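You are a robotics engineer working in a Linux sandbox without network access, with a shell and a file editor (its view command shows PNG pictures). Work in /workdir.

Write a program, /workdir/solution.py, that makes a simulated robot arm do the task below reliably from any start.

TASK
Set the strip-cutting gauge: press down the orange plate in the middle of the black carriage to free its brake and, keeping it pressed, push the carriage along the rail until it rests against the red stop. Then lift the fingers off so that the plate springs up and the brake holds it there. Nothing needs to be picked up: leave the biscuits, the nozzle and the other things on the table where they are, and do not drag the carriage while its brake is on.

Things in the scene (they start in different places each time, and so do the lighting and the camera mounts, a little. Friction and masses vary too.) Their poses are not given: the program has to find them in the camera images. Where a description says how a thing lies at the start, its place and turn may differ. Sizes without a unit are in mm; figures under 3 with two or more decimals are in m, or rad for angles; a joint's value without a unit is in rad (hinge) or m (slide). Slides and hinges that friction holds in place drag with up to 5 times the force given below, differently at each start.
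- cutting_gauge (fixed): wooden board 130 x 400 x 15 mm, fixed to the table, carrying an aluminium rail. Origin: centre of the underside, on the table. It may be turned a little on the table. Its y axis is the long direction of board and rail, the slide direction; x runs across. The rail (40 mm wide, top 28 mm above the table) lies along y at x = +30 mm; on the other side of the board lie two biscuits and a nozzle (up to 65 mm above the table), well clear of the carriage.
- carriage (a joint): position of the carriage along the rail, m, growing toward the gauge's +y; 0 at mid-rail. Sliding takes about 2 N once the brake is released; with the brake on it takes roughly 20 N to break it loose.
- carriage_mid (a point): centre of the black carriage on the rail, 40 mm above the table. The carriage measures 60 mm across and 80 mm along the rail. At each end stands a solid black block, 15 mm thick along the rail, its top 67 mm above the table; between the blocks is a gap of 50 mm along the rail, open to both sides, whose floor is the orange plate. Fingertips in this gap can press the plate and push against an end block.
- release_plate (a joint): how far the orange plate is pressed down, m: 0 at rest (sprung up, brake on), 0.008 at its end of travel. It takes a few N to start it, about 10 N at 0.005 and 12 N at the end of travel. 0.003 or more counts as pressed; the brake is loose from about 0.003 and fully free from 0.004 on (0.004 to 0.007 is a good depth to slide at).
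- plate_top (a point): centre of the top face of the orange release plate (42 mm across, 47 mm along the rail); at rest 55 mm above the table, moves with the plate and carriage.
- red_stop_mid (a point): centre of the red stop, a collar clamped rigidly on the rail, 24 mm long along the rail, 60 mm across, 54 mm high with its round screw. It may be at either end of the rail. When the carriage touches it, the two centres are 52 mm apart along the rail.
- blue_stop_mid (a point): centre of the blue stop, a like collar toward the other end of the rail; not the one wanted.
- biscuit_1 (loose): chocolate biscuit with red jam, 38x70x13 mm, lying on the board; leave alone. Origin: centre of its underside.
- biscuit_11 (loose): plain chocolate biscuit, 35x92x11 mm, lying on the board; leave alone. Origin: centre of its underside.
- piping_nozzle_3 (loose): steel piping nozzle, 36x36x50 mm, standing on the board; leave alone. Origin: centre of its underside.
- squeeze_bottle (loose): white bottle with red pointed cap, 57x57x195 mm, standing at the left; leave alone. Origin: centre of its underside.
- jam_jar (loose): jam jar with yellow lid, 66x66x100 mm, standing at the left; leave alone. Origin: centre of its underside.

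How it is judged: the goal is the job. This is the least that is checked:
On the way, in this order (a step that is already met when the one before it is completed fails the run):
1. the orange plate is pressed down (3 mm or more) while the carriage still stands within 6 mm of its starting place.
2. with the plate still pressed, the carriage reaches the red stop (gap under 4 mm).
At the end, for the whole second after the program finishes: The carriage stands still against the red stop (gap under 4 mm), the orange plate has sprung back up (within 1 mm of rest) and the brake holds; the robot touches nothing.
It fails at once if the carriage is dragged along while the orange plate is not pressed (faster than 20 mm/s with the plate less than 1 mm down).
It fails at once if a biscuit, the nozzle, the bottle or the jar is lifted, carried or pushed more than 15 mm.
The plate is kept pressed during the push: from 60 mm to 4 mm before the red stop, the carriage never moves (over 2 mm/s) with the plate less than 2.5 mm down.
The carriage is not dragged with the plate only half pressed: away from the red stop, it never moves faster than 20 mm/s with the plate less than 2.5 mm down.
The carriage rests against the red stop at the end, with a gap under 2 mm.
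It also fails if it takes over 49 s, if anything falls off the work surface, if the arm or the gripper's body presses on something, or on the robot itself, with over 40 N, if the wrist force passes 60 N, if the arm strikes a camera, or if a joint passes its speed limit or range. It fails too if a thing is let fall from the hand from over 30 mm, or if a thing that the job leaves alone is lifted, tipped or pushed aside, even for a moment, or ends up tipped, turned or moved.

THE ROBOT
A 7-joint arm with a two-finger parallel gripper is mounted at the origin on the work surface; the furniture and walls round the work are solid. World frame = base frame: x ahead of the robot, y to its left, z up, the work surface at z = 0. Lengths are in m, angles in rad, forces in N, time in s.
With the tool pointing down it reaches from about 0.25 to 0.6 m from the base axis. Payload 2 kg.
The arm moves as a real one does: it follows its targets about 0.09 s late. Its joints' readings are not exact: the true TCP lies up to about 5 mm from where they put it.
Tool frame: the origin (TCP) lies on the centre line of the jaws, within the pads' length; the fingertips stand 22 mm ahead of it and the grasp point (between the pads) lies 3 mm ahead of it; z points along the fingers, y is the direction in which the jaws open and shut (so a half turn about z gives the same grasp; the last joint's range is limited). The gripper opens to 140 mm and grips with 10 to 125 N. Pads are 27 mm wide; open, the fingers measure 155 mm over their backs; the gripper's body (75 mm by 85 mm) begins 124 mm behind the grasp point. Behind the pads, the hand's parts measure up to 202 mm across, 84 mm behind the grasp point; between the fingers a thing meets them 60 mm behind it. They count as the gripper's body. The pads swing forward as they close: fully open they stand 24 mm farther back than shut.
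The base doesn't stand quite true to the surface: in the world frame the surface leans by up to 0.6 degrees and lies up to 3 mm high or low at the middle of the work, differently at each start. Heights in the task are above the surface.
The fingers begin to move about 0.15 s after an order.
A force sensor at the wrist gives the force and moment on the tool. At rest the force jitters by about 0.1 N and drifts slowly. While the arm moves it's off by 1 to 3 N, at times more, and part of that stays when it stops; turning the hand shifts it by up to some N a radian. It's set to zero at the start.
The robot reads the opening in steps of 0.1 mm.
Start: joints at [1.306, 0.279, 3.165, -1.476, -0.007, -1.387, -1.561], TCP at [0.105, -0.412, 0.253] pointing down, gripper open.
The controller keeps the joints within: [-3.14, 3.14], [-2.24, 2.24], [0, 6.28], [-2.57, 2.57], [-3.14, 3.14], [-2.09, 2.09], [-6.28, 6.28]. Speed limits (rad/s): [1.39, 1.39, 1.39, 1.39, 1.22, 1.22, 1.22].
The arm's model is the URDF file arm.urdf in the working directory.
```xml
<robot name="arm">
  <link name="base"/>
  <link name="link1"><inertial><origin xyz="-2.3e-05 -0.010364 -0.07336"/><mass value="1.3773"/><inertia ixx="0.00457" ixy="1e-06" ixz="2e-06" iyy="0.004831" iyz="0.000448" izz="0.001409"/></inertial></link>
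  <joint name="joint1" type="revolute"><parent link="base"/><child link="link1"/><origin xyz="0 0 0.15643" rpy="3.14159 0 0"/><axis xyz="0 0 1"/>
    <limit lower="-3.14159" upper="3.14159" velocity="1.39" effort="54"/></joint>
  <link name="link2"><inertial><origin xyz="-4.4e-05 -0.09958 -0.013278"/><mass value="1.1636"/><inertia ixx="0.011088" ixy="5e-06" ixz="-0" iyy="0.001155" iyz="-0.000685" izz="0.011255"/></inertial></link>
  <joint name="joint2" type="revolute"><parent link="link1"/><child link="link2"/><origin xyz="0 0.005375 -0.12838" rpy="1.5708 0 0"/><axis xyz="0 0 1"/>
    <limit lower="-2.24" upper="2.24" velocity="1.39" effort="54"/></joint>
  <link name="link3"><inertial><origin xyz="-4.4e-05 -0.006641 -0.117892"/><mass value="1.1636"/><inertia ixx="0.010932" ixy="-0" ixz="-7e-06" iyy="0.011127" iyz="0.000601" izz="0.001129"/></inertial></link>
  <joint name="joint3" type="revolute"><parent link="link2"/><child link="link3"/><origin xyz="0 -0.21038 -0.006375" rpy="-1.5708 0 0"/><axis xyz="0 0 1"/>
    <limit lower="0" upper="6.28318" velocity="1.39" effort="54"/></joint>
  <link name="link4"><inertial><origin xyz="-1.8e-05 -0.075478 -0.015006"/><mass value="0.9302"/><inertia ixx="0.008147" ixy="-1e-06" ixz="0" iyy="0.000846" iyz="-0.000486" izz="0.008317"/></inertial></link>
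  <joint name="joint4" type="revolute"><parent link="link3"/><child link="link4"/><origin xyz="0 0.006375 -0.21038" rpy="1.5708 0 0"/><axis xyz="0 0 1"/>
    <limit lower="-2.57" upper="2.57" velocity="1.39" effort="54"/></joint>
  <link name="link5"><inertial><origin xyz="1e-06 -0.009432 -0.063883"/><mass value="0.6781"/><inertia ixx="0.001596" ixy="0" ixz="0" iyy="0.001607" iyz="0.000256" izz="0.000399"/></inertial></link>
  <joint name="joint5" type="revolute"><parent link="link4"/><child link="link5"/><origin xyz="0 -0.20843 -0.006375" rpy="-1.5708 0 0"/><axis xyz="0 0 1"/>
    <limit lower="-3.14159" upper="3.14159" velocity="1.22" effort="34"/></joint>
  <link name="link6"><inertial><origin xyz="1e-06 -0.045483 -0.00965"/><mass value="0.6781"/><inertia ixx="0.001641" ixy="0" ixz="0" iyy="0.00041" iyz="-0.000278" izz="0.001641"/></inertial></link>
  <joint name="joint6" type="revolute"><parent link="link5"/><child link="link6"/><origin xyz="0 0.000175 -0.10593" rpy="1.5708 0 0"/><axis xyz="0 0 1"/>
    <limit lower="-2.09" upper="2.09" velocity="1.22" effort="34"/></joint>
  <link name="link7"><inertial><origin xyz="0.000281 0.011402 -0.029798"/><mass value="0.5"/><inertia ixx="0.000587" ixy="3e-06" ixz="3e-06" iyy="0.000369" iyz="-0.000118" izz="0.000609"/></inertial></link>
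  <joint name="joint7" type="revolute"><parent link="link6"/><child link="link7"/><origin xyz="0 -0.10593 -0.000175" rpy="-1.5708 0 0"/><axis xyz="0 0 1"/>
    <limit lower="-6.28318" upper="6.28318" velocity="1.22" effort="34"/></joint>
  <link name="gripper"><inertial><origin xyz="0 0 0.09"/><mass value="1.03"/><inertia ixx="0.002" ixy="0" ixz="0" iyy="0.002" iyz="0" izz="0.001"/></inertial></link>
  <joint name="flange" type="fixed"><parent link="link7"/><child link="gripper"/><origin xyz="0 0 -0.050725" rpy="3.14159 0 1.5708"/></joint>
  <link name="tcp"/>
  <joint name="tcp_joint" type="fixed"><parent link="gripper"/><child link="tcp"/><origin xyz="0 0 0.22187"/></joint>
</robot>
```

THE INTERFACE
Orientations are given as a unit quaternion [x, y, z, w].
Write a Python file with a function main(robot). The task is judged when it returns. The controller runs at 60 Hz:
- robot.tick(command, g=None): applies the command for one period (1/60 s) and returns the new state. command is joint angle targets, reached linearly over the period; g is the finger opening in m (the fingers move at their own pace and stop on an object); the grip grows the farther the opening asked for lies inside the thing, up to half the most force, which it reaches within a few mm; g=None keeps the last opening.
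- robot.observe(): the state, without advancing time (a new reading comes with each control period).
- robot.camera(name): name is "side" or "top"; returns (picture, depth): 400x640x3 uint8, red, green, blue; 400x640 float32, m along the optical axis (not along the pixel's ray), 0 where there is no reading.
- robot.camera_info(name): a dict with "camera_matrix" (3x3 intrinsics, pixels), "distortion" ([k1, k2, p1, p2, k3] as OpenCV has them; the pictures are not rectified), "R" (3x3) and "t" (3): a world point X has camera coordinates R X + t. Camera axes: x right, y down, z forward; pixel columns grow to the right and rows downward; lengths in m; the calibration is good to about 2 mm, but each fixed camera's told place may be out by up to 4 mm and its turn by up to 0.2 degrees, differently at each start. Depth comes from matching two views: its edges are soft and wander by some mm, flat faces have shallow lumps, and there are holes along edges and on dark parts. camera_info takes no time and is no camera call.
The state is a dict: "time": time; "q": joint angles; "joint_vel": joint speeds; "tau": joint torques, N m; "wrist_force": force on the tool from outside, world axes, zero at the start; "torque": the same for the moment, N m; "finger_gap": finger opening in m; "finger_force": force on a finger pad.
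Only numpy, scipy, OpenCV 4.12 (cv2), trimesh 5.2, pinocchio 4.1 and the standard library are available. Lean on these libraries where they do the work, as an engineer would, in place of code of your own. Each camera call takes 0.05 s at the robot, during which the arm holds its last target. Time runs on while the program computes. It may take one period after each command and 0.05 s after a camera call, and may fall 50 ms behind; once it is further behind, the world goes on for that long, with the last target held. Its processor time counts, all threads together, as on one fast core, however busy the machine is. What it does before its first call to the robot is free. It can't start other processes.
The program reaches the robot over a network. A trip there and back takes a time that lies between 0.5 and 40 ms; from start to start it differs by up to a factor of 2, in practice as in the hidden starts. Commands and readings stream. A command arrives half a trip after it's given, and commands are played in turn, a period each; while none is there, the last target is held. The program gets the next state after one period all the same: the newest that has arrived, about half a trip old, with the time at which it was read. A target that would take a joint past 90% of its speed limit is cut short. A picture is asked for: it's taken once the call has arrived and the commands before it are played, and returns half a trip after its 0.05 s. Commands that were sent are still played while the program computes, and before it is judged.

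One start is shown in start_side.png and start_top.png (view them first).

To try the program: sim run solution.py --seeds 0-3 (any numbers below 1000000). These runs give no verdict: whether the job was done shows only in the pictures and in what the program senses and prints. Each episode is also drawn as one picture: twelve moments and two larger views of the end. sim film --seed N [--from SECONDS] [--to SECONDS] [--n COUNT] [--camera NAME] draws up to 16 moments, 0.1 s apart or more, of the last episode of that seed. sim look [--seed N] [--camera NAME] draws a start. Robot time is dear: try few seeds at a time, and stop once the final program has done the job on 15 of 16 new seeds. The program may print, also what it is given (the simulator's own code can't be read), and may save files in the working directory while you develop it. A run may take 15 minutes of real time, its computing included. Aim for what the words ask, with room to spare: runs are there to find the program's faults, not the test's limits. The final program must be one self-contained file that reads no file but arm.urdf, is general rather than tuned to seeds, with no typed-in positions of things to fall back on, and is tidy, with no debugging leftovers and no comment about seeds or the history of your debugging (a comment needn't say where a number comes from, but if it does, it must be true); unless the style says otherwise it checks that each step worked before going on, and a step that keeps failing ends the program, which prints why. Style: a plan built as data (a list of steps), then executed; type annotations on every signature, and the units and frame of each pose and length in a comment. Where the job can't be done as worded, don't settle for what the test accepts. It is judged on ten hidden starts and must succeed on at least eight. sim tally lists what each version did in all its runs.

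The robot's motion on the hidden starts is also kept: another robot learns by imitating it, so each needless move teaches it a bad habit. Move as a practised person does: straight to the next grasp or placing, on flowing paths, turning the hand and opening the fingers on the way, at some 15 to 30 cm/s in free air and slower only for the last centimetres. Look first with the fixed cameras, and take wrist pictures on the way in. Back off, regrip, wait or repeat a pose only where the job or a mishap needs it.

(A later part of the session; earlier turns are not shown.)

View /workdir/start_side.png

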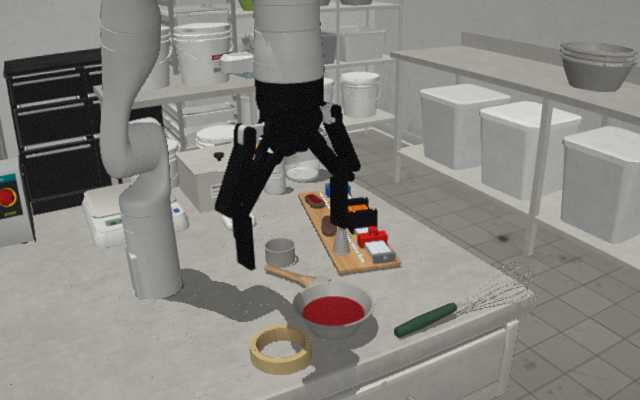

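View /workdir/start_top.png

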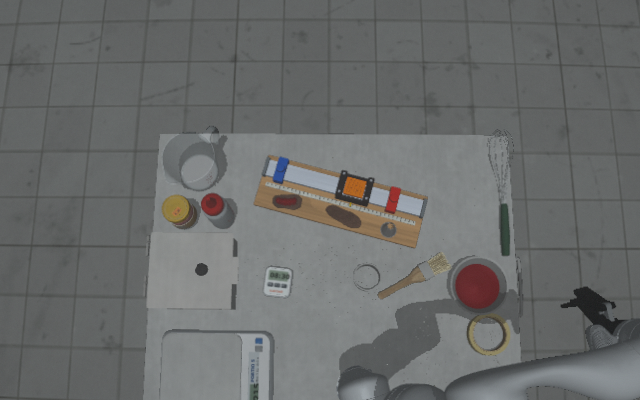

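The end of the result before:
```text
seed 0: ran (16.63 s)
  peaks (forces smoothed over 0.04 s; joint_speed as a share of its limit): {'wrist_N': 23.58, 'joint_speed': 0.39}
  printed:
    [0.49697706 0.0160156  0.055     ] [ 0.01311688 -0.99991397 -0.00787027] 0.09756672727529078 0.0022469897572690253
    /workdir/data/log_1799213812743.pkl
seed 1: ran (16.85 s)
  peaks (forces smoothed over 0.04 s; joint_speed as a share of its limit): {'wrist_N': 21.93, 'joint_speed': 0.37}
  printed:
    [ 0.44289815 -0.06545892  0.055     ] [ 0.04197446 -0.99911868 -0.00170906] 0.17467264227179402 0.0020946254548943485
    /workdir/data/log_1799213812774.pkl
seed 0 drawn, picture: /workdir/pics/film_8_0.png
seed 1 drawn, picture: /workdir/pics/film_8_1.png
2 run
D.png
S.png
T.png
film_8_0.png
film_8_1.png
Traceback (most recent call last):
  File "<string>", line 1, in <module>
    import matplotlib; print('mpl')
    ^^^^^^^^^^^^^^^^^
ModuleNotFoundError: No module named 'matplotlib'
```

```bash
cd /workdir; cat > an.py <<'E'
import pickle,sys,numpy as np,pinocchio as pin
np.set_printoptions(precision=1,suppress=True,linewidth=170,floatmode='fixed')
m=pin.buildModelFromUrdf('arm.urdf');D=m.createData();f=m.getFrameId('tcp')
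def tip(q):
    pin.framesForwardKinematics(m,D,np.array(q));p=D.oMf[f];return p.translation+.022*p.rotation[:,2]
def load(fn):
    L=pickle.load(open(fn,'rb'));g=L['extra']['g'];a=g['along']*[1,1,0];a/=np.linalg.norm(a)
    B=np.array([a,np.cross([0,0,1],a),[0,0,1]])
    C=np.array([B@(tip(c)-g['plate'])*1e3 for c,s in L['ticks']]);M=np.array([B@(tip(s['q'])-g['plate'])*1e3 for c,s in L['ticks']])
    F=np.array([B@s['wrist_force'] for c,s in L['ticks']]);return L,g,C,M,F
if __name__=='__main__':
    L,g,C,M,F=load(sys.argv[1]);st=int(sys.argv[2]);mk={i:n for n,i in L['marks']};print('travel',g['travel'])
    for i,(c,s) in enumerate(L['ticks']):
        if i in mk: print('--',mk[i])
        if i%(st if i>L['marks'][0][1]-20 else 20)==0: print(i,'%.2f'%s['time'],C[i],M[i],F[i],'%.1f %.1f'%(s['finger_gap']*1e3,s['finger_force']))
E
python3 an.py data/log_1799213812743.pkl 4
```

View /workdir/pics/film_8_0.png

```bash
cd /workdir; python3 an.py data/log_1799213812774.pkl 5
```

```text
travel 0.045566727275290785
0 0.07 [ 422.5 -397.1  176.2] [ 422.5 -397.1  176.2] [-0.0 -0.0 -0.1] 139.9 0.0
20 0.41 [ 408.8 -384.2  174.6] [ 415.0 -390.1  175.2] [ 0.5 -1.1  0.1] 94.8 0.0
40 0.74 [ 374.0 -351.5  170.4] [ 385.5 -362.3  171.8] [ 0.6 -2.5 -0.1] 11.4 0.0
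60 1.07 [ 323.3 -303.9  163.8] [ 338.6 -318.1  165.9] [-0.7 -2.3  0.2] 0.0 0.0
80 1.41 [ 262.2 -246.4  154.8] [ 279.8 -262.8  157.6] [-0.4 -3.6 -0.5] 0.0 0.0
100 1.74 [ 195.9 -184.1  143.0] [ 214.5 -201.3  146.6] [ 0.7 -4.1  0.2] 0.0 0.0
120 2.08 [ 129.9 -122.1  127.9] [ 147.8 -138.7  132.5] [ 1.9 -5.1 -0.2] 0.0 0.0
140 2.41 [ 70.0 -65.8 108.4] [ 85.6 -80.3 114.4] [ 2.4 -4.9 -0.2] 0.0 0.0
160 2.74 [ 22.9 -21.6  82.0] [ 34.0 -31.9  90.2] [ 1.8 -5.2 -0.9] 0.0 0.0
180 3.08 [ 1.0 -1.0 46.1] [ 3.2 -3.4 56.1] [ 1.8 -5.2  0.4] 0.0 0.0
184 3.14 [ 0.3 -0.3 39.8] [ 1.0 -1.5 48.7] [ 2.5 -5.4 -0.1] 0.0 0.0
188 3.21 [ 0.1 -0.1 34.6] [ 0.0 -0.5 42.0] [ 3.0 -5.8 -0.4] 0.0 0.0
192 3.27 [ 0.0 -0.0 30.8] [-0.3 -0.3 36.3] [ 2.8 -5.5 -0.1] 0.0 0.0
196 3.34 [ 0.0 -0.0 28.2] [-0.3 -0.3 31.9] [ 3.2 -5.7 -0.6] 0.0 0.0
-- descend
200 3.41 [ 0.0 -0.0 26.6] [-0.2 -0.3 28.9] [ 3.0 -6.2 -0.2] 0.0 0.0
204 3.48 [ 0.0 -0.0 24.9] [-0.1 -0.3 26.8] [ 2.7 -5.8 -0.2] 0.0 0.0
208 3.54 [ 0.0 -0.0 23.2] [-0.1 -0.2 25.2] [ 2.8 -5.7 -0.3] 0.0 0.0
212 3.61 [ 0.0 -0.0 21.6] [-0.0 -0.1 23.7] [ 2.7 -5.9 -0.5] 0.0 0.0
216 3.67 [ 0.0 -0.0 20.2] [-0.0 -0.0 22.1] [ 2.9 -6.0 -0.1] 0.0 0.0
220 3.74 [ 0.0 -0.0 19.2] [-0.0 -0.1 20.6] [ 3.0 -5.9 -0.2] 0.0 0.0
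224 3.81 [ 0.0 -0.0 18.2] [-0.0 -0.1 19.5] [ 2.9 -5.7 -0.3] 0.0 0.0
228 3.88 [ 0.0 -0.0 17.2] [-0.0 -0.0 18.5] [ 2.8 -5.6  0.1] 0.0 0.0
232 3.94 [ 0.0 -0.0 16.2] [-0.0  0.0 17.6] [ 2.6 -5.9 -0.3] 0.0 0.0
236 4.01 [ 0.0 -0.0 15.2] [-0.0  0.0 16.6] [ 2.5 -5.8  0.0] 0.0 0.0
240 4.08 [ 0.0 -0.0 14.2] [-0.0  0.0 15.6] [ 2.8 -5.7  0.2] 0.0 0.0
244 4.14 [ 0.0 -0.0 13.2] [-0.0  0.0 14.6] [ 3.2 -5.8 -0.1] 0.0 0.0
248 4.21 [ 0.0 -0.0 12.2] [-0.0  0.0 13.6] [ 2.8 -5.6  0.1] 0.0 0.0
252 4.28 [ 0.0 -0.0 11.2] [-0.0  0.0 12.6] [ 2.9 -5.5  0.2] 0.0 0.0
256 4.34 [ 0.0 -0.0 10.2] [-0.0  0.0 11.6] [ 2.9 -5.8 -0.2] 0.0 0.0
260 4.41 [ 0.0 -0.0  9.2] [ 0.0  0.0 10.6] [ 2.6 -5.9  0.0] 0.0 0.0
264 4.47 [ 0.0 -0.0  8.2] [-0.0  0.0  9.6] [ 2.6 -5.6 -0.2] 0.0 0.0
268 4.54 [ 0.0 -0.0  7.2] [0.0 0.0 8.6] [ 2.7 -5.6 -0.0] 0.0 0.0
272 4.61 [ 0.0 -0.0  6.2] [0.0 0.0 7.6] [ 2.8 -5.8  0.1] 0.0 0.0
276 4.67 [ 0.0 -0.0  5.2] [-0.0  0.0  6.6] [ 3.0 -5.8 -0.1] 0.0 0.0
280 4.74 [ 0.0 -0.0  4.2] [0.0 0.0 5.6] [ 3.0 -5.8  0.1] 0.0 0.0
284 4.81 [ 0.0 -0.0  3.2] [-0.0  0.0  4.6] [ 3.1 -5.9 -0.1] 0.0 0.0
288 4.88 [ 0.0 -0.0  2.2] [-0.0  0.0  3.6] [ 3.1 -5.8 -0.1] 0.0 0.0
292 4.94 [ 0.0 -0.0  1.2] [-0.0  0.1  2.8] [ 2.8 -6.8  4.1] 0.0 2.0
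296 5.01 [ 0.0 -0.0  0.2] [-0.0  0.1  2.3] [ 3.1 -7.5  5.0] 0.0 2.5
300 5.08 [ 0.0 -0.0 -0.8] [-0.0  0.1  1.7] [ 3.2 -8.0  6.0] 0.0 3.1
304 5.14 [ 0.0 -0.0 -1.8] [-0.0  0.2  1.0] [ 3.2 -8.7  6.7] 0.0 3.6
308 5.21 [ 0.0 -0.0 -2.8] [-0.0  0.2  0.3] [ 3.3 -8.2  7.7] 0.0 4.0
312 5.28 [ 0.0 -0.0 -3.8] [-0.0  0.2 -0.4] [ 3.3 -9.2  9.1] 0.0 4.5
316 5.34 [ 0.0 -0.0 -4.8] [-0.0  0.3 -1.1] [ 3.0 -8.5  9.4] 0.0 4.6
320 5.41 [ 0.0 -0.0 -5.8] [-0.0  0.3 -2.0] [ 2.8 -9.7 10.0] 0.0 5.1
324 5.47 [ 0.0 -0.0 -6.8] [-0.0  0.3 -2.8] [ 3.1 -9.7 10.2] 0.0 5.0
328 5.54 [ 0.0 -0.0 -7.8] [-0.0  0.3 -3.7] [ 3.1 -9.7 10.4] 0.0 5.2
332 5.61 [ 0.0 -0.0 -8.8] [-0.0  0.3 -4.7] [ 2.9 -9.9 11.2] 0.0 5.6
336 5.67 [ 0.0 -0.0 -9.8] [-0.0  0.4 -5.4] [  3.2 -11.7  17.6] 0.0 8.7
-- hold
340 5.74 [  0.0  -0.0 -10.3] [-0.1  0.4 -5.5] [  3.4 -12.7  20.4] 0.0 10.1
344 5.81 [  0.0  -0.0 -10.3] [-0.1  0.4 -5.5] [  3.1 -12.9  20.0] 0.0 10.0
348 5.88 [  0.0  -0.0 -10.3] [-0.1  0.4 -5.4] [  3.3 -12.8  19.1] 0.0 9.5
352 5.94 [  0.0  -0.0 -10.3] [-0.1  0.4 -5.4] [  3.2 -12.7  18.7] 0.0 9.4
356 6.01 [  0.0  -0.0 -10.3] [-0.1  0.4 -5.4] [  3.2 -12.7  18.7] 0.0 9.3
360 6.08 [  0.0  -0.0 -10.3] [-0.1  0.4 -5.4] [  3.2 -12.7  18.7] 0.0 9.3
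364 6.14 [  0.0  -0.0 -10.3] [-0.1  0.4 -5.4] [  3.2 -12.7  18.6] 0.0 9.3
368 6.21 [  0.0  -0.0 -10.3] [-0.1  0.4 -5.4] [  3.2 -12.7  18.5] 0.0 9.3
-- back
372 6.28 [ 0.0 -0.0 -9.7] [-0.0  0.4 -5.4] [  3.2 -12.6  18.0] 0.0 9.0
376 6.34 [ 0.0 -0.0 -9.2] [-0.0  0.3 -5.3] [  3.1 -11.7  15.4] 0.0 7.7
380 6.41 [ 0.0 -0.0 -8.7] [-0.0  0.3 -5.2] [  3.0 -11.0  13.2] 0.0 6.6
384 6.47 [ 0.0 -0.0 -8.1] [-0.0  0.3 -5.1] [  2.9 -10.4  11.4] 0.0 5.6
388 6.54 [ 0.0 -0.0 -7.7] [-0.0  0.3 -5.1] [ 3.0 -9.7  9.7] 0.0 4.9
392 6.61 [ 0.0 -0.0 -7.7] [-0.0  0.3 -5.0] [ 2.9 -9.5  9.5] 0.0 4.8
396 6.67 [ 0.0 -0.0 -7.7] [-0.0  0.3 -5.0] [ 3.0 -9.5  9.7] 0.0 4.8
400 6.74 [ 0.0 -0.0 -7.7] [-0.0  0.3 -5.1] [ 3.0 -9.5  9.7] 0.0 4.9
404 6.81 [ 0.0 -0.0 -7.7] [-0.0  0.3 -5.1] [ 3.1 -9.4  9.8] 0.0 5.0
-- slide
408 6.88 [ 0.1 -0.0 -7.7] [-0.0  0.3 -5.1] [ 3.1 -9.6  9.9] 0.0 5.0
412 6.94 [ 0.8 -0.0 -7.7] [ 0.0  0.3 -5.1] [ 2.7 -9.5  9.9] 0.0 4.9
416 7.01 [ 2.5 -0.0 -7.8] [ 0.2  0.3 -5.1] [ 1.7 -9.5  9.9] 0.0 4.9
420 7.08 [ 5.1 -0.0 -7.8] [ 0.4  0.3 -5.1] [-0.5 -9.5  9.8] 0.0 4.9
424 7.14 [ 8.5 -0.0 -7.8] [ 0.9  0.4 -5.1] [-2.6 -9.5 10.1] 0.0 4.8
428 7.21 [12.8 -0.0 -7.8] [ 2.9  0.4 -5.1] [-2.7 -9.5  9.8] 0.0 4.8
432 7.28 [17.5 -0.0 -7.9] [ 6.4  0.4 -5.1] [-2.3 -9.4  9.3] 0.0 4.8
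436 7.34 [21.8 -0.0 -7.9] [10.8  0.4 -5.1] [-1.8 -8.8  9.8] 0.0 4.9
440 7.41 [25.3 -0.0 -7.9] [15.4  0.4 -5.2] [-2.1 -9.7 10.2] 0.0 5.0
444 7.47 [28.1 -0.0 -8.0] [19.5  0.4 -5.2] [-1.9 -9.6 10.1] 0.0 5.0
448 7.54 [30.4 -0.0 -8.0] [22.8  0.4 -5.2] [-2.1 -9.3 10.0] 0.0 5.0
452 7.61 [32.3 -0.0 -8.0] [25.4  0.4 -5.3] [-1.7 -9.5  9.8] 0.0 5.0
456 7.67 [33.8 -0.0 -8.0] [27.5  0.4 -5.3] [-1.7 -9.7 10.0] 0.0 5.0
460 7.74 [35.1 -0.0 -8.0] [29.2  0.5 -5.3] [-1.9 -9.5 10.1] 0.0 5.0
464 7.81 [36.1 -0.0 -8.0] [30.5  0.5 -5.3] [-1.8 -9.3  9.9] 0.0 5.1
468 7.88 [37.1 -0.0 -8.0] [31.7  0.5 -5.3] [-2.0 -9.3 10.2] 0.0 5.1
472 7.94 [38.1 -0.0 -8.0] [32.6  0.5 -5.3] [-1.9 -9.5 10.3] 0.0 5.1
476 8.01 [39.1 -0.0 -8.0] [33.6  0.5 -5.3] [-1.6 -9.6 10.1] 0.0 5.1
480 8.07 [40.1 -0.0 -8.1] [34.6  0.5 -5.3] [-2.1 -9.3 10.1] 0.0 5.1
484 8.14 [41.1 -0.0 -8.1] [35.6  0.5 -5.3] [-1.7 -9.6 10.3] 0.0 5.1
488 8.21 [42.1 -0.0 -8.1] [36.6  0.5 -5.3] [-1.9 -9.7 10.4] 0.0 5.1
492 8.28 [43.1 -0.0 -8.1] [37.6  0.5 -5.3] [-1.7 -9.4 10.2] 0.0 5.1
496 8.34 [44.1 -0.0 -8.1] [38.6  0.5 -5.3] [-1.6 -9.7 10.7] 0.0 5.1
500 8.41 [45.1 -0.0 -8.1] [39.6  0.5 -5.3] [-1.6 -9.6 10.4] 0.0 5.1
504 8.47 [46.1 -0.0 -8.1] [40.6  0.5 -5.3] [-1.6 -9.7 10.4] 0.0 5.1
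508 8.54 [47.1 -0.0 -8.1] [41.6  0.5 -5.3] [-1.8 -9.4 10.2] 0.0 5.1
512 8.61 [48.1 -0.0 -8.1] [42.6  0.5 -5.4] [-1.4 -9.5 10.0] 0.0 5.1
516 8.68 [49.1 -0.0 -8.1] [43.6  0.5 -5.4] [-1.6 -9.5 10.0] 0.0 5.1
520 8.74 [50.1 -0.0 -8.1] [44.6  0.5 -5.4] [-1.7 -9.3 10.4] 0.0 5.1
524 8.81 [51.1 -0.0 -8.1] [45.6  0.5 -5.4] [-1.7 -9.4 10.1] 0.0 5.1
528 8.88 [52.1 -0.0 -8.1] [46.6  0.5 -5.4] [-1.7 -9.6 10.0] 0.0 5.1
532 8.94 [53.1 -0.0 -8.2] [46.9  0.5 -5.4] [-3.5 -9.5 10.2] 0.0 5.1
536 9.01 [54.1 -0.0 -8.2] [47.1  0.6 -5.4] [-4.4 -9.4 10.3] 0.0 5.1
540 9.07 [55.1 -0.0 -8.2] [47.5  0.7 -5.4] [-4.3 -9.0  9.9] 0.0 4.9
544 9.14 [56.1 -0.0 -8.2] [48.3  1.0 -5.4] [-4.5 -8.4  9.8] 0.0 4.8
548 9.21 [57.1 -0.0 -8.2] [49.0  1.2 -5.3] [-4.6 -8.4  9.4] 0.0 4.7
552 9.28 [58.1 -0.0 -8.2] [49.7  1.4 -5.3] [-5.2 -7.9  9.7] 0.0 4.7
556 9.34 [59.1 -0.0 -8.2] [50.5  1.6 -5.3] [-5.4 -7.5  9.3] 0.0 4.6
560 9.41 [60.1 -0.0 -8.2] [51.3  1.8 -5.3] [-5.5 -7.6  9.5] 0.0 4.6
564 9.47 [61.1 -0.0 -8.2] [52.2  1.9 -5.2] [-5.4 -7.2  9.3] 0.0 4.5
568 9.54 [62.1 -0.0 -8.2] [53.1  2.1 -5.2] [-5.5 -6.9  8.7] 0.0 4.5
572 9.61 [63.1 -0.0 -8.2] [54.1  2.2 -5.2] [-5.4 -6.6  9.3] 0.0 4.5
576 9.68 [64.1 -0.0 -8.2] [55.0  2.3 -5.2] [-5.3 -6.7  9.2] 0.0 4.4
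580 9.74 [65.1 -0.0 -8.3] [56.0  2.4 -5.2] [-5.5 -6.7  8.9] 0.0 4.4
584 9.81 [66.1 -0.0 -8.3] [57.0  2.5 -5.2] [-5.3 -6.5  8.9] 0.0 4.4
588 9.88 [67.1 -0.0 -8.3] [58.1  2.6 -5.2] [-5.4 -6.3  9.0] 0.0 4.5
592 9.94 [68.1 -0.0 -8.3] [58.7  2.6 -5.1] [-6.6 -6.9  9.9] 0.0 4.9
596 10.01 [69.1 -0.0 -8.3] [59.4  2.6 -5.0] [-6.5 -6.9  9.7] 0.0 4.9
600 10.07 [70.1 -0.0 -8.3] [60.3  2.7 -4.9] [-6.6 -6.7  9.8] 0.0 4.8
604 10.14 [71.1 -0.0 -8.3] [61.3  2.8 -4.9] [-6.6 -6.4  9.5] 0.0 4.8
608 10.21 [72.1 -0.0 -8.3] [62.3  2.9 -4.9] [-6.4 -6.6  9.5] 0.0 4.8
612 10.28 [73.1 -0.0 -8.3] [62.9  2.9 -4.9] [-7.7 -6.6  9.9] 0.0 5.7
616 10.34 [74.1 -0.0 -8.3] [63.0  2.9 -4.9] [-8.9 -6.6  9.8] 0.0 6.4
620 10.41 [75.1 -0.0 -8.3] [63.1  2.9 -4.9] [-10.0  -6.9  10.1] 0.0 7.2
624 10.47 [76.1 -0.0 -8.3] [63.2  2.9 -4.9] [-10.9  -6.8  10.2] 0.0 8.0
628 10.54 [77.1 -0.0 -8.3] [63.3  2.9 -4.9] [-12.0  -6.8  10.3] -0.0 8.8
632 10.61 [78.1 -0.0 -8.4] [63.4  2.9 -4.9] [-12.9  -7.1  10.4] -0.0 9.6
636 10.68 [79.1 -0.0 -8.4] [63.5  2.9 -4.9] [-14.0  -7.2  10.7] -0.0 10.3
640 10.74 [80.1 -0.0 -8.4] [63.6  2.9 -4.9] [-14.9  -7.3  10.9] -0.0 11.1
644 10.81 [81.1 -0.0 -8.4] [63.7  2.9 -4.9] [-16.0  -7.5  11.0] -0.0 11.9
648 10.88 [82.1 -0.0 -8.4] [63.8  2.9 -4.9] [-17.1  -7.6  11.1] -0.0 12.7
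-- hold
652 10.94 [82.4 -0.0 -8.4] [63.8  2.9 -5.0] [-17.9  -7.7  11.3] -0.1 13.4
656 11.01 [82.4 -0.0 -8.4] [63.8  2.9 -5.0] [-17.8  -7.7  11.3] -0.1 13.5
660 11.07 [82.4 -0.0 -8.4] [63.8  2.9 -5.0] [-17.7  -7.8  11.2] -0.1 13.4
664 11.14 [82.4 -0.0 -8.4] [63.8  2.9 -5.0] [-17.5  -7.9  11.3] -0.1 13.4
668 11.21 [82.4 -0.0 -8.4] [63.8  2.9 -5.0] [-17.6  -7.8  11.2] -0.1 13.3
672 11.28 [82.4 -0.0 -8.4] [63.8  2.9 -5.0] [-17.6  -7.9  11.2] -0.1 13.3
676 11.34 [82.4 -0.0 -8.4] [63.8  2.9 -5.0] [-17.7  -7.7  11.2] -0.1 13.3
-- ease
680 11.41 [82.2 -0.0 -8.4] [63.8  2.9 -5.0] [-17.5  -7.7  11.2] -0.1 13.3
684 11.47 [81.7 -0.0 -8.4] [63.7  2.9 -4.9] [-17.2  -7.6  11.0] -0.1 13.2
688 11.54 [81.2 -0.0 -8.4] [63.6  2.9 -4.9] [-16.6  -7.6  10.9] -0.1 12.8
692 11.61 [80.6 -0.0 -8.4] [63.6  2.9 -5.0] [-16.0  -7.6  11.0] -0.1 12.4
696 11.68 [80.1 -0.0 -8.4] [63.5  2.9 -5.0] [-15.3  -7.5  10.9] -0.1 12.0
700 11.74 [79.6 -0.0 -8.4] [63.5  2.9 -4.9] [-14.8  -7.3  10.8] -0.1 11.7
704 11.81 [79.0 -0.0 -8.4] [63.5  2.9 -5.0] [-14.3  -7.3  10.7] -0.1 11.3
708 11.88 [78.5 -0.0 -8.4] [63.4  2.9 -5.0] [-13.7  -7.3  10.5] -0.1 10.9
712 11.94 [78.0 -0.0 -8.4] [63.4  2.9 -5.0] [-13.4  -7.0  10.5] -0.1 10.6
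716 12.01 [77.4 -0.0 -8.3] [63.4  2.9 -4.9] [-12.5  -7.0  10.2] -0.1 10.2
720 12.07 [76.9 -0.0 -8.3] [63.3  2.9 -4.9] [-12.2  -6.9  10.3] -0.1 9.8
724 12.14 [76.4 -0.0 -8.3] [63.3  2.9 -4.9] [-11.6  -6.8  10.1] -0.1 9.5
728 12.21 [75.8 -0.0 -8.3] [63.2  2.9 -5.0] [-11.0  -6.9  10.3] -0.0 9.2
732 12.28 [75.3 -0.0 -8.3] [63.2  2.9 -4.9] [-10.5  -6.7  10.0] -0.0 9.1
736 12.34 [74.8 -0.0 -8.3] [63.2  2.9 -4.9] [-10.0  -6.6  10.0] -0.0 8.9
740 12.41 [74.2 -0.0 -8.3] [63.1  2.9 -4.9] [-9.5 -6.8  9.9] -0.0 8.7
744 12.47 [73.7 -0.0 -8.3] [63.1  2.9 -4.9] [-9.0 -6.7 10.0] -0.0 8.5
748 12.54 [73.2 -0.0 -8.3] [63.0  2.9 -4.9] [-8.4 -6.5  9.7] -0.0 8.3
752 12.61 [72.6 -0.0 -8.3] [63.0  2.9 -4.9] [-7.8 -6.4  9.7] -0.0 8.1
756 12.68 [72.1 -0.0 -8.3] [63.0  2.9 -4.9] [-7.2 -6.4  9.6] -0.0 7.9
760 12.74 [71.6 -0.0 -8.3] [62.9  2.9 -4.9] [-6.7 -6.2  9.6] -0.0 7.7
764 12.81 [71.0 -0.0 -8.3] [62.9  2.9 -4.9] [-6.4 -6.1  9.5] -0.0 7.5
768 12.88 [70.5 -0.0 -8.3] [62.8  2.9 -4.9] [-5.7 -6.2  9.4] -0.0 7.4
772 12.94 [70.0 -0.0 -8.3] [62.8  2.9 -4.9] [-5.1 -6.1  9.3] -0.0 7.2
776 13.01 [69.4 -0.0 -8.3] [62.8  2.9 -4.9] [-4.4 -5.9  9.3] -0.0 7.0
780 13.07 [68.9 -0.0 -8.3] [62.7  2.9 -4.9] [-4.0 -5.8  9.1] -0.0 6.8
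784 13.14 [68.4 -0.0 -8.3] [62.7  2.9 -4.9] [-3.4 -5.8  9.2] -0.0 6.6
788 13.21 [67.8 -0.0 -8.3] [62.6  2.9 -4.9] [-2.9 -5.7  9.1] -0.0 6.4
-- lift
792 13.28 [67.8 -0.0 -6.9] [62.6  2.9 -4.9] [-2.6 -5.4  7.3] -0.0 6.2
796 13.34 [67.8 -0.0 -5.6] [62.6  2.8 -4.4] [-2.6 -4.6  5.6] -0.0 5.9
800 13.41 [67.8 -0.0 -4.3] [62.7  2.8 -3.4] [-2.7 -4.7  5.8] -0.0 5.5
804 13.47 [67.8 -0.0 -2.9] [62.7  2.8 -2.1] [-2.7 -5.0  6.0] -0.0 5.6
808 13.54 [67.8 -0.0 -1.6] [62.7  2.8 -0.9] [-2.9 -5.0  5.6] -0.0 5.4
812 13.61 [67.8 -0.0 -0.3] [62.7  2.8  0.3] [-2.7 -4.8  4.3] -0.0 4.7
816 13.68 [67.8 -0.0  1.1] [62.7  2.7  1.4] [-2.6 -3.7  2.5] -0.0 3.7
820 13.74 [67.8 -0.0  2.4] [62.7  2.7  2.3] [-2.4 -3.5  0.4] -0.0 3.2
824 13.81 [67.8 -0.0  3.7] [62.8  2.3  2.9] [-2.4 -2.6 -3.5] -0.0 2.7
828 13.88 [67.8 -0.0  5.1] [62.8  1.8  3.5] [-2.5 -3.1 -3.8] -0.0 2.6
832 13.94 [67.8 -0.0  6.7] [62.8  1.3  4.3] [-2.4 -3.8 -4.0] -0.0 2.6
836 14.01 [67.8 -0.0  9.1] [62.8  0.7  5.4] [-2.4 -4.2 -4.1] -0.0 2.6
840 14.07 [67.8 -0.0 12.4] [62.8  0.1  7.2] [-2.6 -4.5 -4.0] -0.0 2.6
844 14.14 [67.8 -0.0 16.4] [62.9 -0.4  9.8] [-2.6 -5.1 -4.5] -0.0 2.5
848 14.21 [67.8 -0.0 21.2] [62.9 -0.8 13.4] [-2.1 -5.3 -3.8] -0.0 2.4
852 14.28 [67.8 -0.0 26.9] [64.8 -0.7 18.2] [ 3.4 -5.7 -0.3] -0.0 0.0
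856 14.34 [67.8 -0.0 33.3] [66.7 -0.4 24.0] [ 3.1 -5.7 -0.1] -0.0 0.0
860 14.41 [67.8 -0.0 39.9] [67.4 -0.3 30.4] [ 3.3 -5.2 -0.2] -0.0 0.0
864 14.47 [67.8 -0.0 46.6] [67.7 -0.2 37.1] [ 2.8 -5.7  0.1] -0.0 0.0
868 14.54 [67.8 -0.0 53.3] [67.7 -0.1 43.9] [ 3.0 -5.7 -0.1] -0.0 0.0
872 14.61 [67.8 -0.0 59.9] [67.8 -0.0 50.7] [ 3.2 -5.6  0.2] -0.0 0.0
876 14.68 [67.8 -0.0 66.6] [67.8 -0.0 57.4] [ 2.8 -5.7 -0.2] -0.0 0.0
880 14.74 [67.8 -0.0 73.3] [67.8  0.0 64.1] [ 3.1 -5.9 -0.2] -0.0 0.0
884 14.81 [67.8 -0.0 79.9] [67.8  0.0 70.8] [ 2.4 -5.5  0.5] -0.0 0.0
888 14.88 [67.8 -0.0 86.6] [67.8  0.0 77.5] [ 3.4 -5.8 -0.6] -0.0 0.0
892 14.94 [67.8 -0.0 93.3] [67.8  0.0 84.1] [ 3.2 -6.2 -0.1] -0.0 0.0
896 15.01 [67.8 -0.0 99.9] [67.8  0.0 90.8] [ 3.3 -6.1 -0.4] -0.0 0.0
900 15.07 [ 67.8  -0.0 106.6] [67.8  0.0 97.5] [ 2.5 -6.0  0.3] -0.0 0.0
904 15.14 [ 67.8  -0.0 113.3] [ 67.8   0.0 104.2] [ 2.6 -6.5 -0.1] -0.0 0.0
908 15.21 [ 67.8  -0.0 119.9] [ 67.8   0.0 110.8] [ 3.0 -5.9  0.0] -0.0 0.0
```

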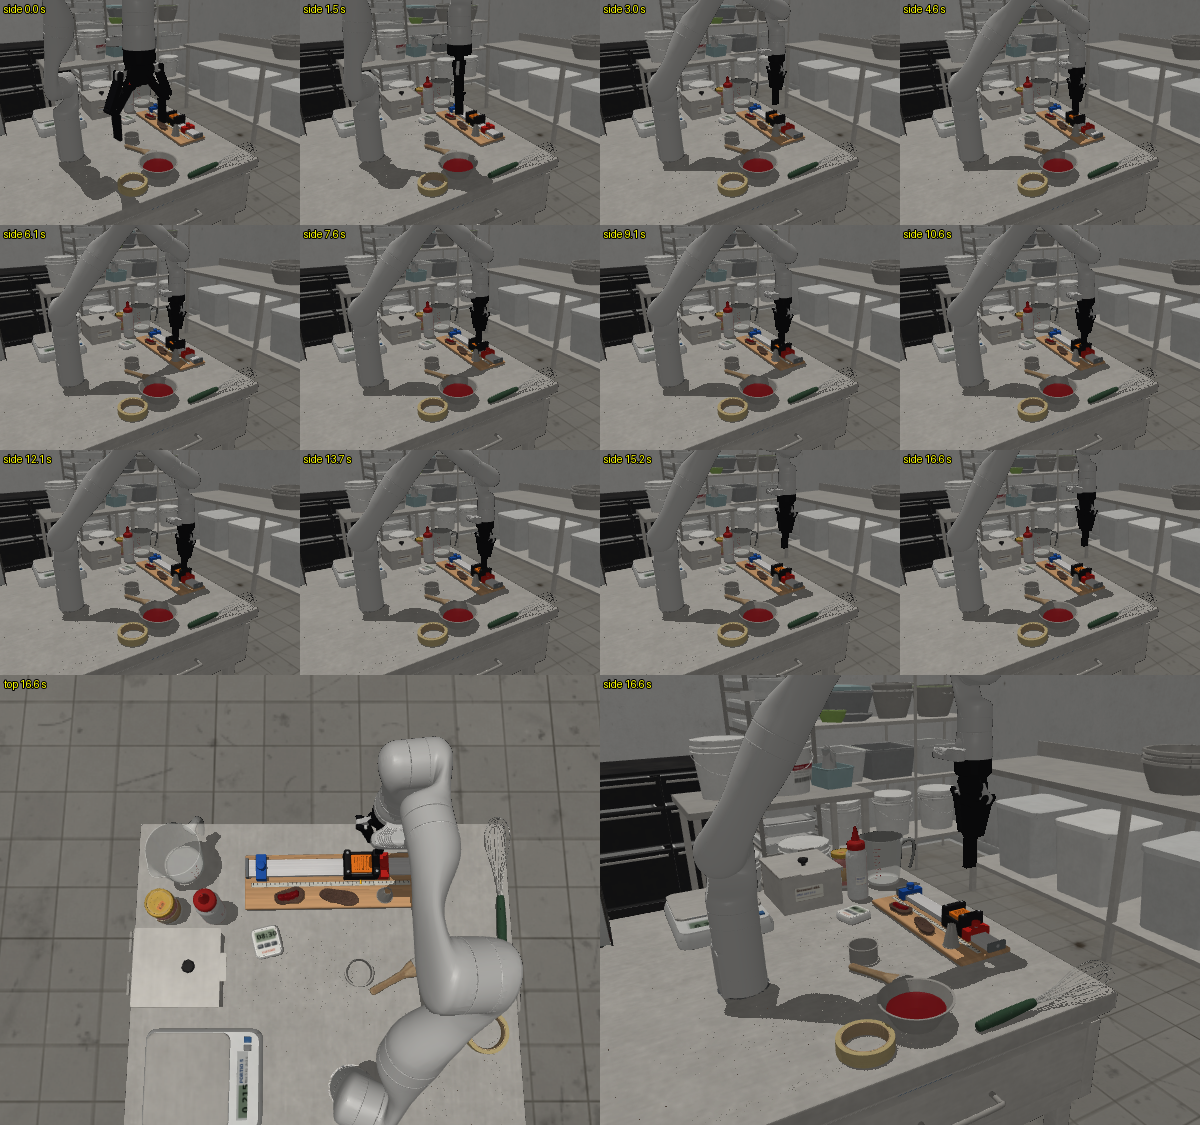

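```text
travel 0.12267264227179403
0 0.07 [ 331.7 -351.6  176.2] [ 331.8 -351.7  176.2] [-0.0  0.1 -0.0] 139.9 0.0
20 0.41 [ 316.9 -335.8  174.0] [ 323.5 -343.1  174.9] [ 0.3 -0.2  0.3] 94.8 0.0
40 0.74 [ 279.7 -296.5  168.2] [ 291.8 -309.3  170.1] [-0.9  0.3 -1.0] 11.4 0.0
60 1.07 [ 227.2 -240.8  159.0] [ 242.9 -257.3  161.9] [-1.7  0.1  0.5] 0.0 0.0
80 1.41 [ 166.3 -176.3  146.1] [ 183.6 -194.4  150.0] [-2.5  2.2 -0.1] 0.0 0.0
100 1.74 [ 104.1 -110.4  128.6] [ 121.1 -128.1  134.0] [-3.7  0.6 -0.6] 0.0 0.0
120 2.08 [ 48.3 -51.2 104.8] [ 62.6 -66.2 112.3] [-4.4  2.2  0.1] 0.0 0.0
140 2.41 [ 9.1 -9.7 70.3] [ 17.2 -18.2  81.3] [-4.1  1.8  0.7] 0.0 0.0
150 2.58 [ 1.3 -1.4 49.5] [ 4.1 -4.6 60.9] [-5.5  2.0 -0.2] 0.0 0.0
155 2.66 [ 0.3 -0.3 40.6] [ 1.1 -1.5 50.5] [-4.7  1.9  0.6] 0.0 0.0
160 2.74 [ 0.0 -0.0 33.7] [-0.2 -0.3 41.4] [-4.2  1.2  0.4] 0.0 0.0
165 2.83 [ 0.0 -0.0 29.3] [-0.4 -0.2 34.2] [-4.2  1.3 -0.2] 0.0 0.0
-- descend
170 2.91 [ 0.0 -0.0 26.9] [-0.3 -0.3 29.4] [-4.1  1.1 -0.5] 0.0 0.0
175 2.99 [ 0.0 -0.0 24.8] [-0.2 -0.3 26.8] [-4.2  0.9 -0.1] 0.0 0.0
180 3.08 [ 0.0 -0.0 22.7] [-0.1 -0.1 24.8] [-4.2  1.2  0.0] 0.0 0.0
185 3.16 [ 0.0 -0.0 20.6] [-0.1 -0.1 22.8] [-4.1  1.5  0.1] 0.0 0.0
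190 3.24 [ 0.0 -0.0 19.4] [-0.0 -0.0 20.9] [-4.5  1.3 -0.3] 0.0 0.0
195 3.33 [ 0.0 -0.0 18.1] [-0.0 -0.1 19.4] [-4.4  1.2  0.0] 0.0 0.0
200 3.41 [ 0.0 -0.0 16.9] [-0.0 -0.0 18.2] [-4.2  1.4  0.2] 0.0 0.0
205 3.49 [ 0.0 -0.0 15.6] [-0.0 -0.0 17.0] [-4.2  1.3 -0.1] 0.0 0.0
210 3.58 [ 0.0 -0.0 14.4] [-0.0  0.0 15.8] [-4.3  1.4 -0.1] 0.0 0.0
215 3.66 [ 0.0 -0.0 13.1] [ 0.0  0.0 14.5] [-4.3  1.3 -0.3] 0.0 0.0
220 3.74 [ 0.0 -0.0 11.9] [ 0.0  0.0 13.3] [-4.4  1.5  0.0] 0.0 0.0
225 3.83 [ 0.0 -0.0 10.6] [ 0.0  0.0 12.0] [-4.4  1.3 -0.2] 0.0 0.0
230 3.91 [ 0.0 -0.0  9.4] [ 0.0  0.0 10.8] [-4.4  0.9  0.1] 0.0 0.0
235 3.99 [ 0.0 -0.0  8.1] [0.0 0.0 9.5] [-4.4  1.0  0.1] 0.0 0.0
240 4.08 [ 0.0 -0.0  6.9] [0.0 0.0 8.3] [-4.4  1.2 -0.1] 0.0 0.0
245 4.16 [ 0.0 -0.0  5.6] [0.0 0.0 7.0] [-4.3  1.3  0.1] 0.0 0.0
250 4.24 [ 0.0 -0.0  4.4] [-0.0  0.0  5.8] [-4.3  1.3 -0.0] 0.0 0.0
255 4.33 [ 0.0 -0.0  3.1] [0.0 0.0 4.5] [-4.3  1.3  0.1] 0.0 0.0
260 4.41 [ 0.0 -0.0  1.9] [0.0 0.0 3.3] [-4.3  1.0  0.4] 0.0 0.0
265 4.49 [ 0.0 -0.0  0.6] [0.0 0.0 2.0] [-4.4  1.2  0.1] 0.0 0.0
270 4.58 [ 0.0 -0.0 -0.6] [-0.0  0.0  0.8] [-4.2  1.6  0.2] 0.0 0.0
275 4.66 [ 0.0 -0.0 -1.9] [ 0.0  0.0 -0.2] [-4.3  0.1  4.6] 0.0 2.3
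280 4.74 [ 0.0 -0.0 -3.1] [ 0.0  0.0 -1.0] [-4.5 -0.6  6.2] 0.0 3.0
285 4.83 [ 0.0 -0.0 -4.4] [ 0.0  0.1 -1.9] [-4.9 -1.3  7.7] 0.0 3.8
290 4.91 [ 0.0 -0.0 -5.6] [ 0.0  0.1 -2.8] [-4.7 -1.7  8.8] 0.0 4.3
295 4.99 [ 0.0 -0.0 -6.9] [ 0.0  0.1 -3.8] [-4.6 -2.2 10.2] 0.0 4.9
300 5.08 [ 0.0 -0.0 -8.1] [ 0.0  0.1 -4.9] [-5.0 -2.3 10.3] 0.0 5.1
305 5.16 [ 0.0 -0.0 -9.4] [ 0.0  0.1 -6.0] [-4.7 -2.3 10.5] 0.0 5.1
310 5.24 [  0.0  -0.0 -10.6] [ 0.0  0.1 -7.1] [-5.2 -2.3 10.6] 0.0 5.2
315 5.33 [  0.0  -0.0 -11.9] [ 0.0  0.2 -8.1] [-5.4 -4.5 19.2] 0.0 9.4
-- hold
320 5.41 [  0.0  -0.0 -11.9] [ 0.0  0.2 -8.1] [-5.5 -5.3 20.9] 0.0 10.4
325 5.49 [  0.0  -0.0 -11.9] [-0.0  0.2 -8.1] [-5.6 -4.9 19.4] 0.0 9.6
330 5.58 [  0.0  -0.0 -11.9] [-0.0  0.2 -8.0] [-5.6 -4.9 19.0] 0.0 9.4
335 5.66 [  0.0  -0.0 -11.9] [-0.0  0.2 -8.0] [-5.6 -4.9 18.9] 0.0 9.3
340 5.74 [  0.0  -0.0 -11.9] [-0.0  0.2 -8.0] [-5.6 -4.9 18.8] 0.0 9.3
345 5.83 [  0.0  -0.0 -11.9] [-0.0  0.2 -8.0] [-5.5 -4.8 18.9] 0.0 9.3
-- back
350 5.91 [  0.0  -0.0 -11.2] [-0.0  0.2 -8.0] [-5.6 -4.6 17.3] 0.0 8.5
355 5.99 [  0.0  -0.0 -10.5] [ 0.0  0.1 -7.9] [-5.3 -3.7 13.5] 0.0 6.7
360 6.08 [ 0.0 -0.0 -9.9] [ 0.0  0.1 -7.8] [-5.1 -2.4 10.6] 0.0 5.1
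365 6.16 [ 0.0 -0.0 -9.7] [ 0.0  0.1 -7.6] [-5.0 -1.8  9.4] 0.0 4.6
370 6.24 [ 0.0 -0.0 -9.7] [-0.0  0.1 -7.6] [-5.0 -1.9  9.5] 0.0 4.6
375 6.33 [ 0.0 -0.0 -9.7] [-0.0  0.1 -7.7] [-5.0 -1.9  9.5] 0.0 4.7
380 6.41 [ 0.0 -0.0 -9.7] [-0.0  0.1 -7.8] [-4.9 -2.1  9.8] 0.0 4.8
-- slide
385 6.49 [ 0.6 -0.0 -9.7] [ 0.0  0.1 -7.8] [-5.1 -2.1  9.7] 0.0 4.8
390 6.58 [ 2.5 -0.0 -9.7] [ 0.2  0.1 -7.8] [-6.8 -2.3 10.2] 0.0 4.9
395 6.66 [ 5.8 -0.0 -9.7] [ 0.6  0.1 -7.8] [-9.8 -2.4 10.7] -0.0 5.3
400 6.74 [10.6 -0.0 -9.7] [ 1.5  0.1 -7.8] [-11.7  -2.6  11.4] 0.0 5.5
405 6.83 [16.3 -0.0 -9.7] [ 5.1  0.1 -7.8] [-12.1  -2.8  10.9] 0.0 5.6
410 6.91 [22.2 -0.0 -9.8] [10.5  0.1 -7.8] [-11.6  -3.1  11.3] 0.0 5.7
415 6.99 [28.0 -0.0 -9.8] [16.4  0.1 -7.8] [-11.5  -2.7  11.6] 0.0 5.8
420 7.08 [33.8 -0.0 -9.8] [22.4  0.1 -7.8] [-11.6  -2.8  12.4] 0.0 5.8
425 7.16 [39.7 -0.0 -9.8] [28.2  0.1 -7.8] [-12.3  -3.1  11.8] 0.0 5.9
430 7.24 [45.5 -0.0 -9.8] [34.1  0.1 -7.8] [-11.2  -2.9  11.5] 0.0 5.9
435 7.33 [51.3 -0.0 -9.8] [40.0  0.1 -7.8] [-11.1  -3.2  12.2] 0.0 6.0
440 7.41 [57.2 -0.0 -9.8] [45.8  0.1 -7.8] [-11.0  -3.1  12.2] 0.0 6.0
445 7.49 [63.0 -0.0 -9.8] [51.7  0.1 -7.8] [-11.3  -2.9  12.5] 0.0 6.0
450 7.58 [68.8 -0.0 -9.8] [57.6  0.1 -7.7] [-11.4  -3.2  12.2] 0.0 6.0
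455 7.66 [74.7 -0.0 -9.8] [63.4  0.1 -7.7] [-11.0  -3.4  12.5] 0.0 6.1
460 7.74 [80.5 -0.0 -9.9] [69.3  0.1 -7.7] [-11.1  -3.2  13.2] 0.0 6.1
465 7.83 [86.3 -0.0 -9.9] [75.1  0.1 -7.7] [-12.2  -3.5  13.1] 0.0 6.1
470 7.91 [92.2 -0.0 -9.9] [81.0  0.1 -7.7] [-11.3  -3.2  12.7] 0.0 6.1
475 7.99 [97.8 -0.0 -9.9] [86.8  0.1 -7.7] [-11.7  -3.2  13.1] 0.0 6.2
480 8.07 [102.3  -0.0  -9.9] [92.5  0.1 -7.7] [-11.6  -3.6  12.7] 0.0 6.2
485 8.16 [105.8  -0.0  -9.9] [97.3  0.1 -7.7] [-11.1  -2.6  12.3] 0.0 6.1
490 8.24 [108.5  -0.0  -9.9] [101.1   0.1  -7.7] [-11.3  -3.2  12.2] 0.0 6.1
495 8.32 [110.6  -0.0  -9.9] [103.9   0.1  -7.7] [-11.2  -3.3  12.3] 0.0 6.1
500 8.41 [112.2  -0.0  -9.9] [106.0   0.1  -7.7] [-11.0  -2.9  12.5] 0.0 6.1
505 8.49 [113.4  -0.0  -9.9] [107.7   0.1  -7.7] [-11.2  -2.9  12.1] 0.0 6.1
510 8.57 [114.7  -0.0  -9.9] [109.0   0.1  -7.7] [-11.2  -3.0  12.2] 0.0 6.1
515 8.66 [115.9  -0.0  -9.9] [110.2   0.1  -7.7] [-11.2  -3.3  12.2] 0.0 6.1
520 8.74 [117.2  -0.0  -9.9] [111.5   0.1  -7.7] [-11.1  -3.1  12.1] 0.0 6.1
525 8.82 [118.4  -0.0  -9.9] [112.7   0.1  -7.7] [-11.0  -3.1  12.3] 0.0 6.1
530 8.91 [119.7  -0.0  -9.9] [114.0   0.1  -7.7] [-11.1  -3.4  12.1] 0.0 6.1
535 8.99 [120.9  -0.0  -9.9] [115.2   0.1  -7.7] [-11.2  -3.2  12.2] 0.0 6.1
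540 9.07 [122.2  -0.0  -9.9] [116.5   0.1  -7.7] [-11.1  -3.2  12.2] 0.0 6.1
545 9.16 [123.4  -0.0  -9.9] [117.7   0.1  -7.7] [-11.1  -3.1  12.5] 0.0 6.1
550 9.24 [124.7  -0.0  -9.9] [119.0   0.1  -7.7] [-11.3  -3.0  12.5] 0.0 6.1
555 9.32 [125.9  -0.0  -9.9] [120.2   0.1  -7.7] [-11.3  -3.2  12.4] 0.0 6.1
560 9.41 [127.2  -0.0  -9.9] [121.5   0.1  -7.7] [-11.4  -3.2  12.2] 0.0 6.1
565 9.49 [128.4  -0.0  -9.9] [122.7   0.1  -7.7] [-11.3  -3.2  12.1] 0.0 6.1
570 9.57 [129.7  -0.0  -9.9] [124.0   0.1  -7.7] [-11.5  -3.0  12.6] 0.0 6.1
575 9.66 [130.9  -0.0  -9.9] [125.3   0.1  -7.6] [-11.0  -3.2  12.5] 0.0 6.1
580 9.74 [132.2  -0.0  -9.9] [126.5   0.1  -7.6] [-11.2  -3.0  12.7] 0.0 6.1
585 9.82 [133.4  -0.0  -9.9] [127.7   0.1  -7.6] [-12.7  -3.3  13.0] 0.0 6.3
590 9.91 [134.7  -0.0 -10.0] [127.8   0.1  -7.7] [-13.9  -3.7  13.6] 0.0 6.7
595 9.99 [135.9  -0.0 -10.0] [128.0   0.1  -7.7] [-15.3  -4.1  14.1] 0.0 7.0
600 10.07 [137.2  -0.0 -10.0] [128.2   0.1  -7.7] [-16.6  -4.2  15.0] 0.0 7.4
605 10.16 [138.4  -0.0 -10.0] [129.0   0.4  -7.7] [-14.6  -2.7  13.1] -0.0 6.3
610 10.24 [139.7  -0.0 -10.0] [131.4   1.2  -7.6] [-12.1  -0.8  11.0] -0.0 5.3
615 10.32 [140.9  -0.0 -10.0] [133.8   1.8  -7.6] [-11.4   0.1  10.2] -0.0 5.0
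620 10.41 [142.2  -0.0 -10.0] [135.5   2.0  -7.6] [-11.6   0.2   9.8] -0.0 4.8
625 10.49 [143.4  -0.0 -10.0] [136.8   2.2  -7.6] [-11.5   0.6   9.5] -0.0 4.7
630 10.57 [144.7  -0.0 -10.0] [138.2   2.4  -7.6] [-11.6   0.6   9.2] -0.0 4.6
635 10.66 [145.9  -0.0 -10.0] [139.5   2.5  -7.6] [-11.4   0.7   9.3] -0.0 4.6
640 10.74 [147.2  -0.0 -10.0] [140.8   2.6  -7.6] [-11.4   1.0   9.1] -0.0 4.5
645 10.82 [148.4  -0.0 -10.0] [142.0   2.6  -7.6] [-11.6   0.8   9.2] -0.0 4.5
650 10.91 [149.7  -0.0 -10.0] [143.3   2.7  -7.6] [-11.4   1.3   9.2] -0.0 4.5
655 10.99 [150.9  -0.0 -10.0] [144.5   2.8  -7.6] [-11.1   1.3   9.1] -0.0 4.5
660 11.07 [152.2  -0.0 -10.0] [145.8   2.8  -7.6] [-11.3   1.0   9.3] -0.0 4.5
665 11.16 [153.4  -0.0 -10.0] [147.1   2.8  -7.6] [-11.2   1.3   8.7] -0.0 4.5
670 11.24 [154.7  -0.0 -10.0] [148.3   2.9  -7.6] [-11.4   1.2   9.0] -0.0 4.4
675 11.32 [155.9  -0.0 -10.0] [149.6   2.9  -7.6] [-11.2   1.4   8.9] -0.0 4.8
680 11.41 [157.2  -0.0 -10.0] [149.7   2.9  -7.6] [-13.9   0.8  10.1] -0.0 6.0
685 11.49 [158.4  -0.0 -10.0] [149.9   2.9  -7.6] [-15.3   0.3  11.0] -0.0 6.9
690 11.57 [159.7  -0.0 -10.0] [150.0   2.9  -7.6] [-16.8  -0.1  11.8] -0.0 7.8
695 11.66 [160.9  -0.0 -10.0] [150.1   2.9  -7.6] [-18.2  -0.5  12.6] -0.0 8.8
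700 11.74 [162.2  -0.0 -10.0] [150.2   2.9  -7.6] [-19.6  -0.9  13.4] -0.0 9.8
-- hold
705 11.82 [162.7  -0.0 -10.0] [150.3   2.9  -7.6] [-21.0  -1.4  14.0] -0.1 10.9
710 11.91 [162.7  -0.0 -10.0] [150.2   2.9  -7.6] [-20.9  -1.5  14.0] -0.1 10.9
715 11.99 [162.7  -0.0 -10.0] [150.2   2.9  -7.6] [-20.5  -1.4  14.0] -0.1 10.9
720 12.07 [162.7  -0.0 -10.0] [150.2   2.9  -7.6] [-20.7  -1.5  13.8] -0.1 10.8
725 12.16 [162.7  -0.0 -10.0] [150.2   2.9  -7.6] [-20.7  -1.5  13.9] -0.1 10.8
730 12.24 [162.7  -0.0 -10.0] [150.2   2.9  -7.6] [-20.6  -1.5  13.9] -0.1 10.8
-- ease
735 12.32 [162.3  -0.0 -10.0] [150.2   2.9  -7.6] [-20.6  -1.4  13.8] -0.1 10.8
740 12.41 [161.6  -0.0 -10.0] [150.1   3.0  -7.6] [-19.7  -1.3  13.4] -0.1 10.3
745 12.49 [161.0  -0.0 -10.0] [150.0   3.0  -7.6] [-18.9  -1.0  13.1] -0.1 9.8
750 12.57 [160.3  -0.0 -10.0] [150.0   3.0  -7.6] [-18.1  -0.7  12.6] -0.1 9.2
755 12.66 [159.6  -0.0 -10.0] [149.9   3.0  -7.6] [-17.3  -0.6  12.2] -0.1 8.7
760 12.74 [159.0  -0.0 -10.0] [149.9   3.0  -7.6] [-16.4  -0.4  11.8] -0.0 8.2
765 12.82 [158.3  -0.0 -10.0] [149.8   3.0  -7.6] [-15.8  -0.1  11.3] -0.0 7.7
770 12.91 [157.6  -0.0 -10.0] [149.8   3.0  -7.6] [-15.0   0.2  10.8] -0.0 7.3
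775 12.99 [157.0  -0.0 -10.0] [149.7   3.0  -7.6] [-14.1   0.5  10.5] -0.0 6.8
780 13.07 [156.3  -0.0 -10.0] [149.7   3.0  -7.6] [-13.5   0.6  10.1] -0.0 6.6
785 13.16 [155.6  -0.0 -10.0] [149.6   3.0  -7.6] [-12.5   0.8   9.6] -0.0 6.3
790 13.24 [155.0  -0.0 -10.0] [149.6   3.0  -7.6] [-11.7   1.1   9.3] -0.0 6.0
795 13.32 [154.3  -0.0 -10.0] [149.5   3.0  -7.6] [-11.1   1.4   8.8] -0.0 5.7
800 13.41 [153.6  -0.0 -10.0] [149.5   3.0  -7.6] [-10.1   1.5   8.4] -0.0 5.4
-- lift
805 13.49 [153.5  -0.0  -8.7] [149.4   2.9  -7.5] [-9.6  1.7  7.5] -0.0 5.0
810 13.57 [153.5  -0.0  -7.0] [149.5   2.9  -6.5] [-9.6  2.0  7.7] -0.0 5.3
815 13.66 [153.5  -0.0  -5.3] [149.5   2.8  -4.9] [-9.6  2.2  7.5] -0.0 5.3
820 13.74 [153.5  -0.0  -3.7] [149.5   2.8  -3.3] [-9.5  2.4  6.9] -0.0 4.8
825 13.82 [153.5  -0.0  -2.0] [149.5   2.8  -1.8] [-9.5  2.2  5.0] -0.0 4.1
830 13.91 [153.5  -0.0  -0.3] [149.5   2.8  -0.4] [-9.1  3.0  3.0] -0.0 3.0
835 13.99 [153.5  -0.0   1.3] [149.5   2.7   0.6] [-8.6  3.8 -2.0] -0.0 2.2
840 14.07 [153.5  -0.0   3.0] [149.5   2.0   1.3] [-8.3  3.5 -2.5] -0.0 2.0
845 14.16 [153.5  -0.0   5.0] [149.5   1.3   2.3] [-8.3  3.0 -2.5] -0.0 1.9
850 14.24 [153.5  -0.0   8.1] [149.5   0.6   3.8] [-8.1  2.3 -2.8] -0.0 1.9
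855 14.32 [153.5  -0.0  12.6] [149.5   0.0   6.5] [-8.2  1.5 -3.0] -0.0 1.9
860 14.41 [153.5  -0.0  18.2] [149.6  -0.4  10.6] [-8.2  1.3 -2.8] -0.0 1.8
865 14.49 [153.5  -0.0  25.1] [151.2  -0.3  16.5] [-4.6  1.2 -0.6] -0.0 0.0
870 14.57 [153.5  -0.0  33.2] [152.8  -0.2  23.9] [-4.7  0.9 -0.3] -0.0 0.0
875 14.66 [153.5  -0.0  41.6] [153.2  -0.1  32.0] [-4.1  1.6  0.0] -0.0 0.0
880 14.74 [153.5  -0.0  49.9] [153.4  -0.1  40.5] [-3.9  1.2  0.2] -0.0 0.0
885 14.82 [153.5  -0.0  58.2] [153.5  -0.0  49.0] [-3.9  1.5  0.0] -0.0 0.0
890 14.91 [153.5  -0.0  66.6] [153.5   0.0  57.4] [-4.1  1.4  0.4] -0.0 0.0
895 14.99 [153.5  -0.0  74.9] [153.5   0.0  65.8] [-4.1  1.3  0.4] -0.0 0.0
900 15.07 [153.5  -0.0  83.2] [153.5   0.0  74.1] [-4.1  1.5  0.3] -0.0 0.0
905 15.16 [153.5  -0.0  91.6] [153.5   0.0  82.4] [-4.1  1.2 -0.1] -0.0 0.0
910 15.24 [153.5  -0.0  99.9] [153.5   0.0  90.8] [-4.2  1.4 -0.3] -0.0 0.0
915 15.32 [153.5  -0.0 108.2] [153.5   0.0  99.1] [-4.1  1.4 -0.6] -0.0 0.0
920 15.41 [153.5  -0.0 116.6] [153.5   0.0 107.4] [-4.1  1.7  0.3] -0.0 0.0
```

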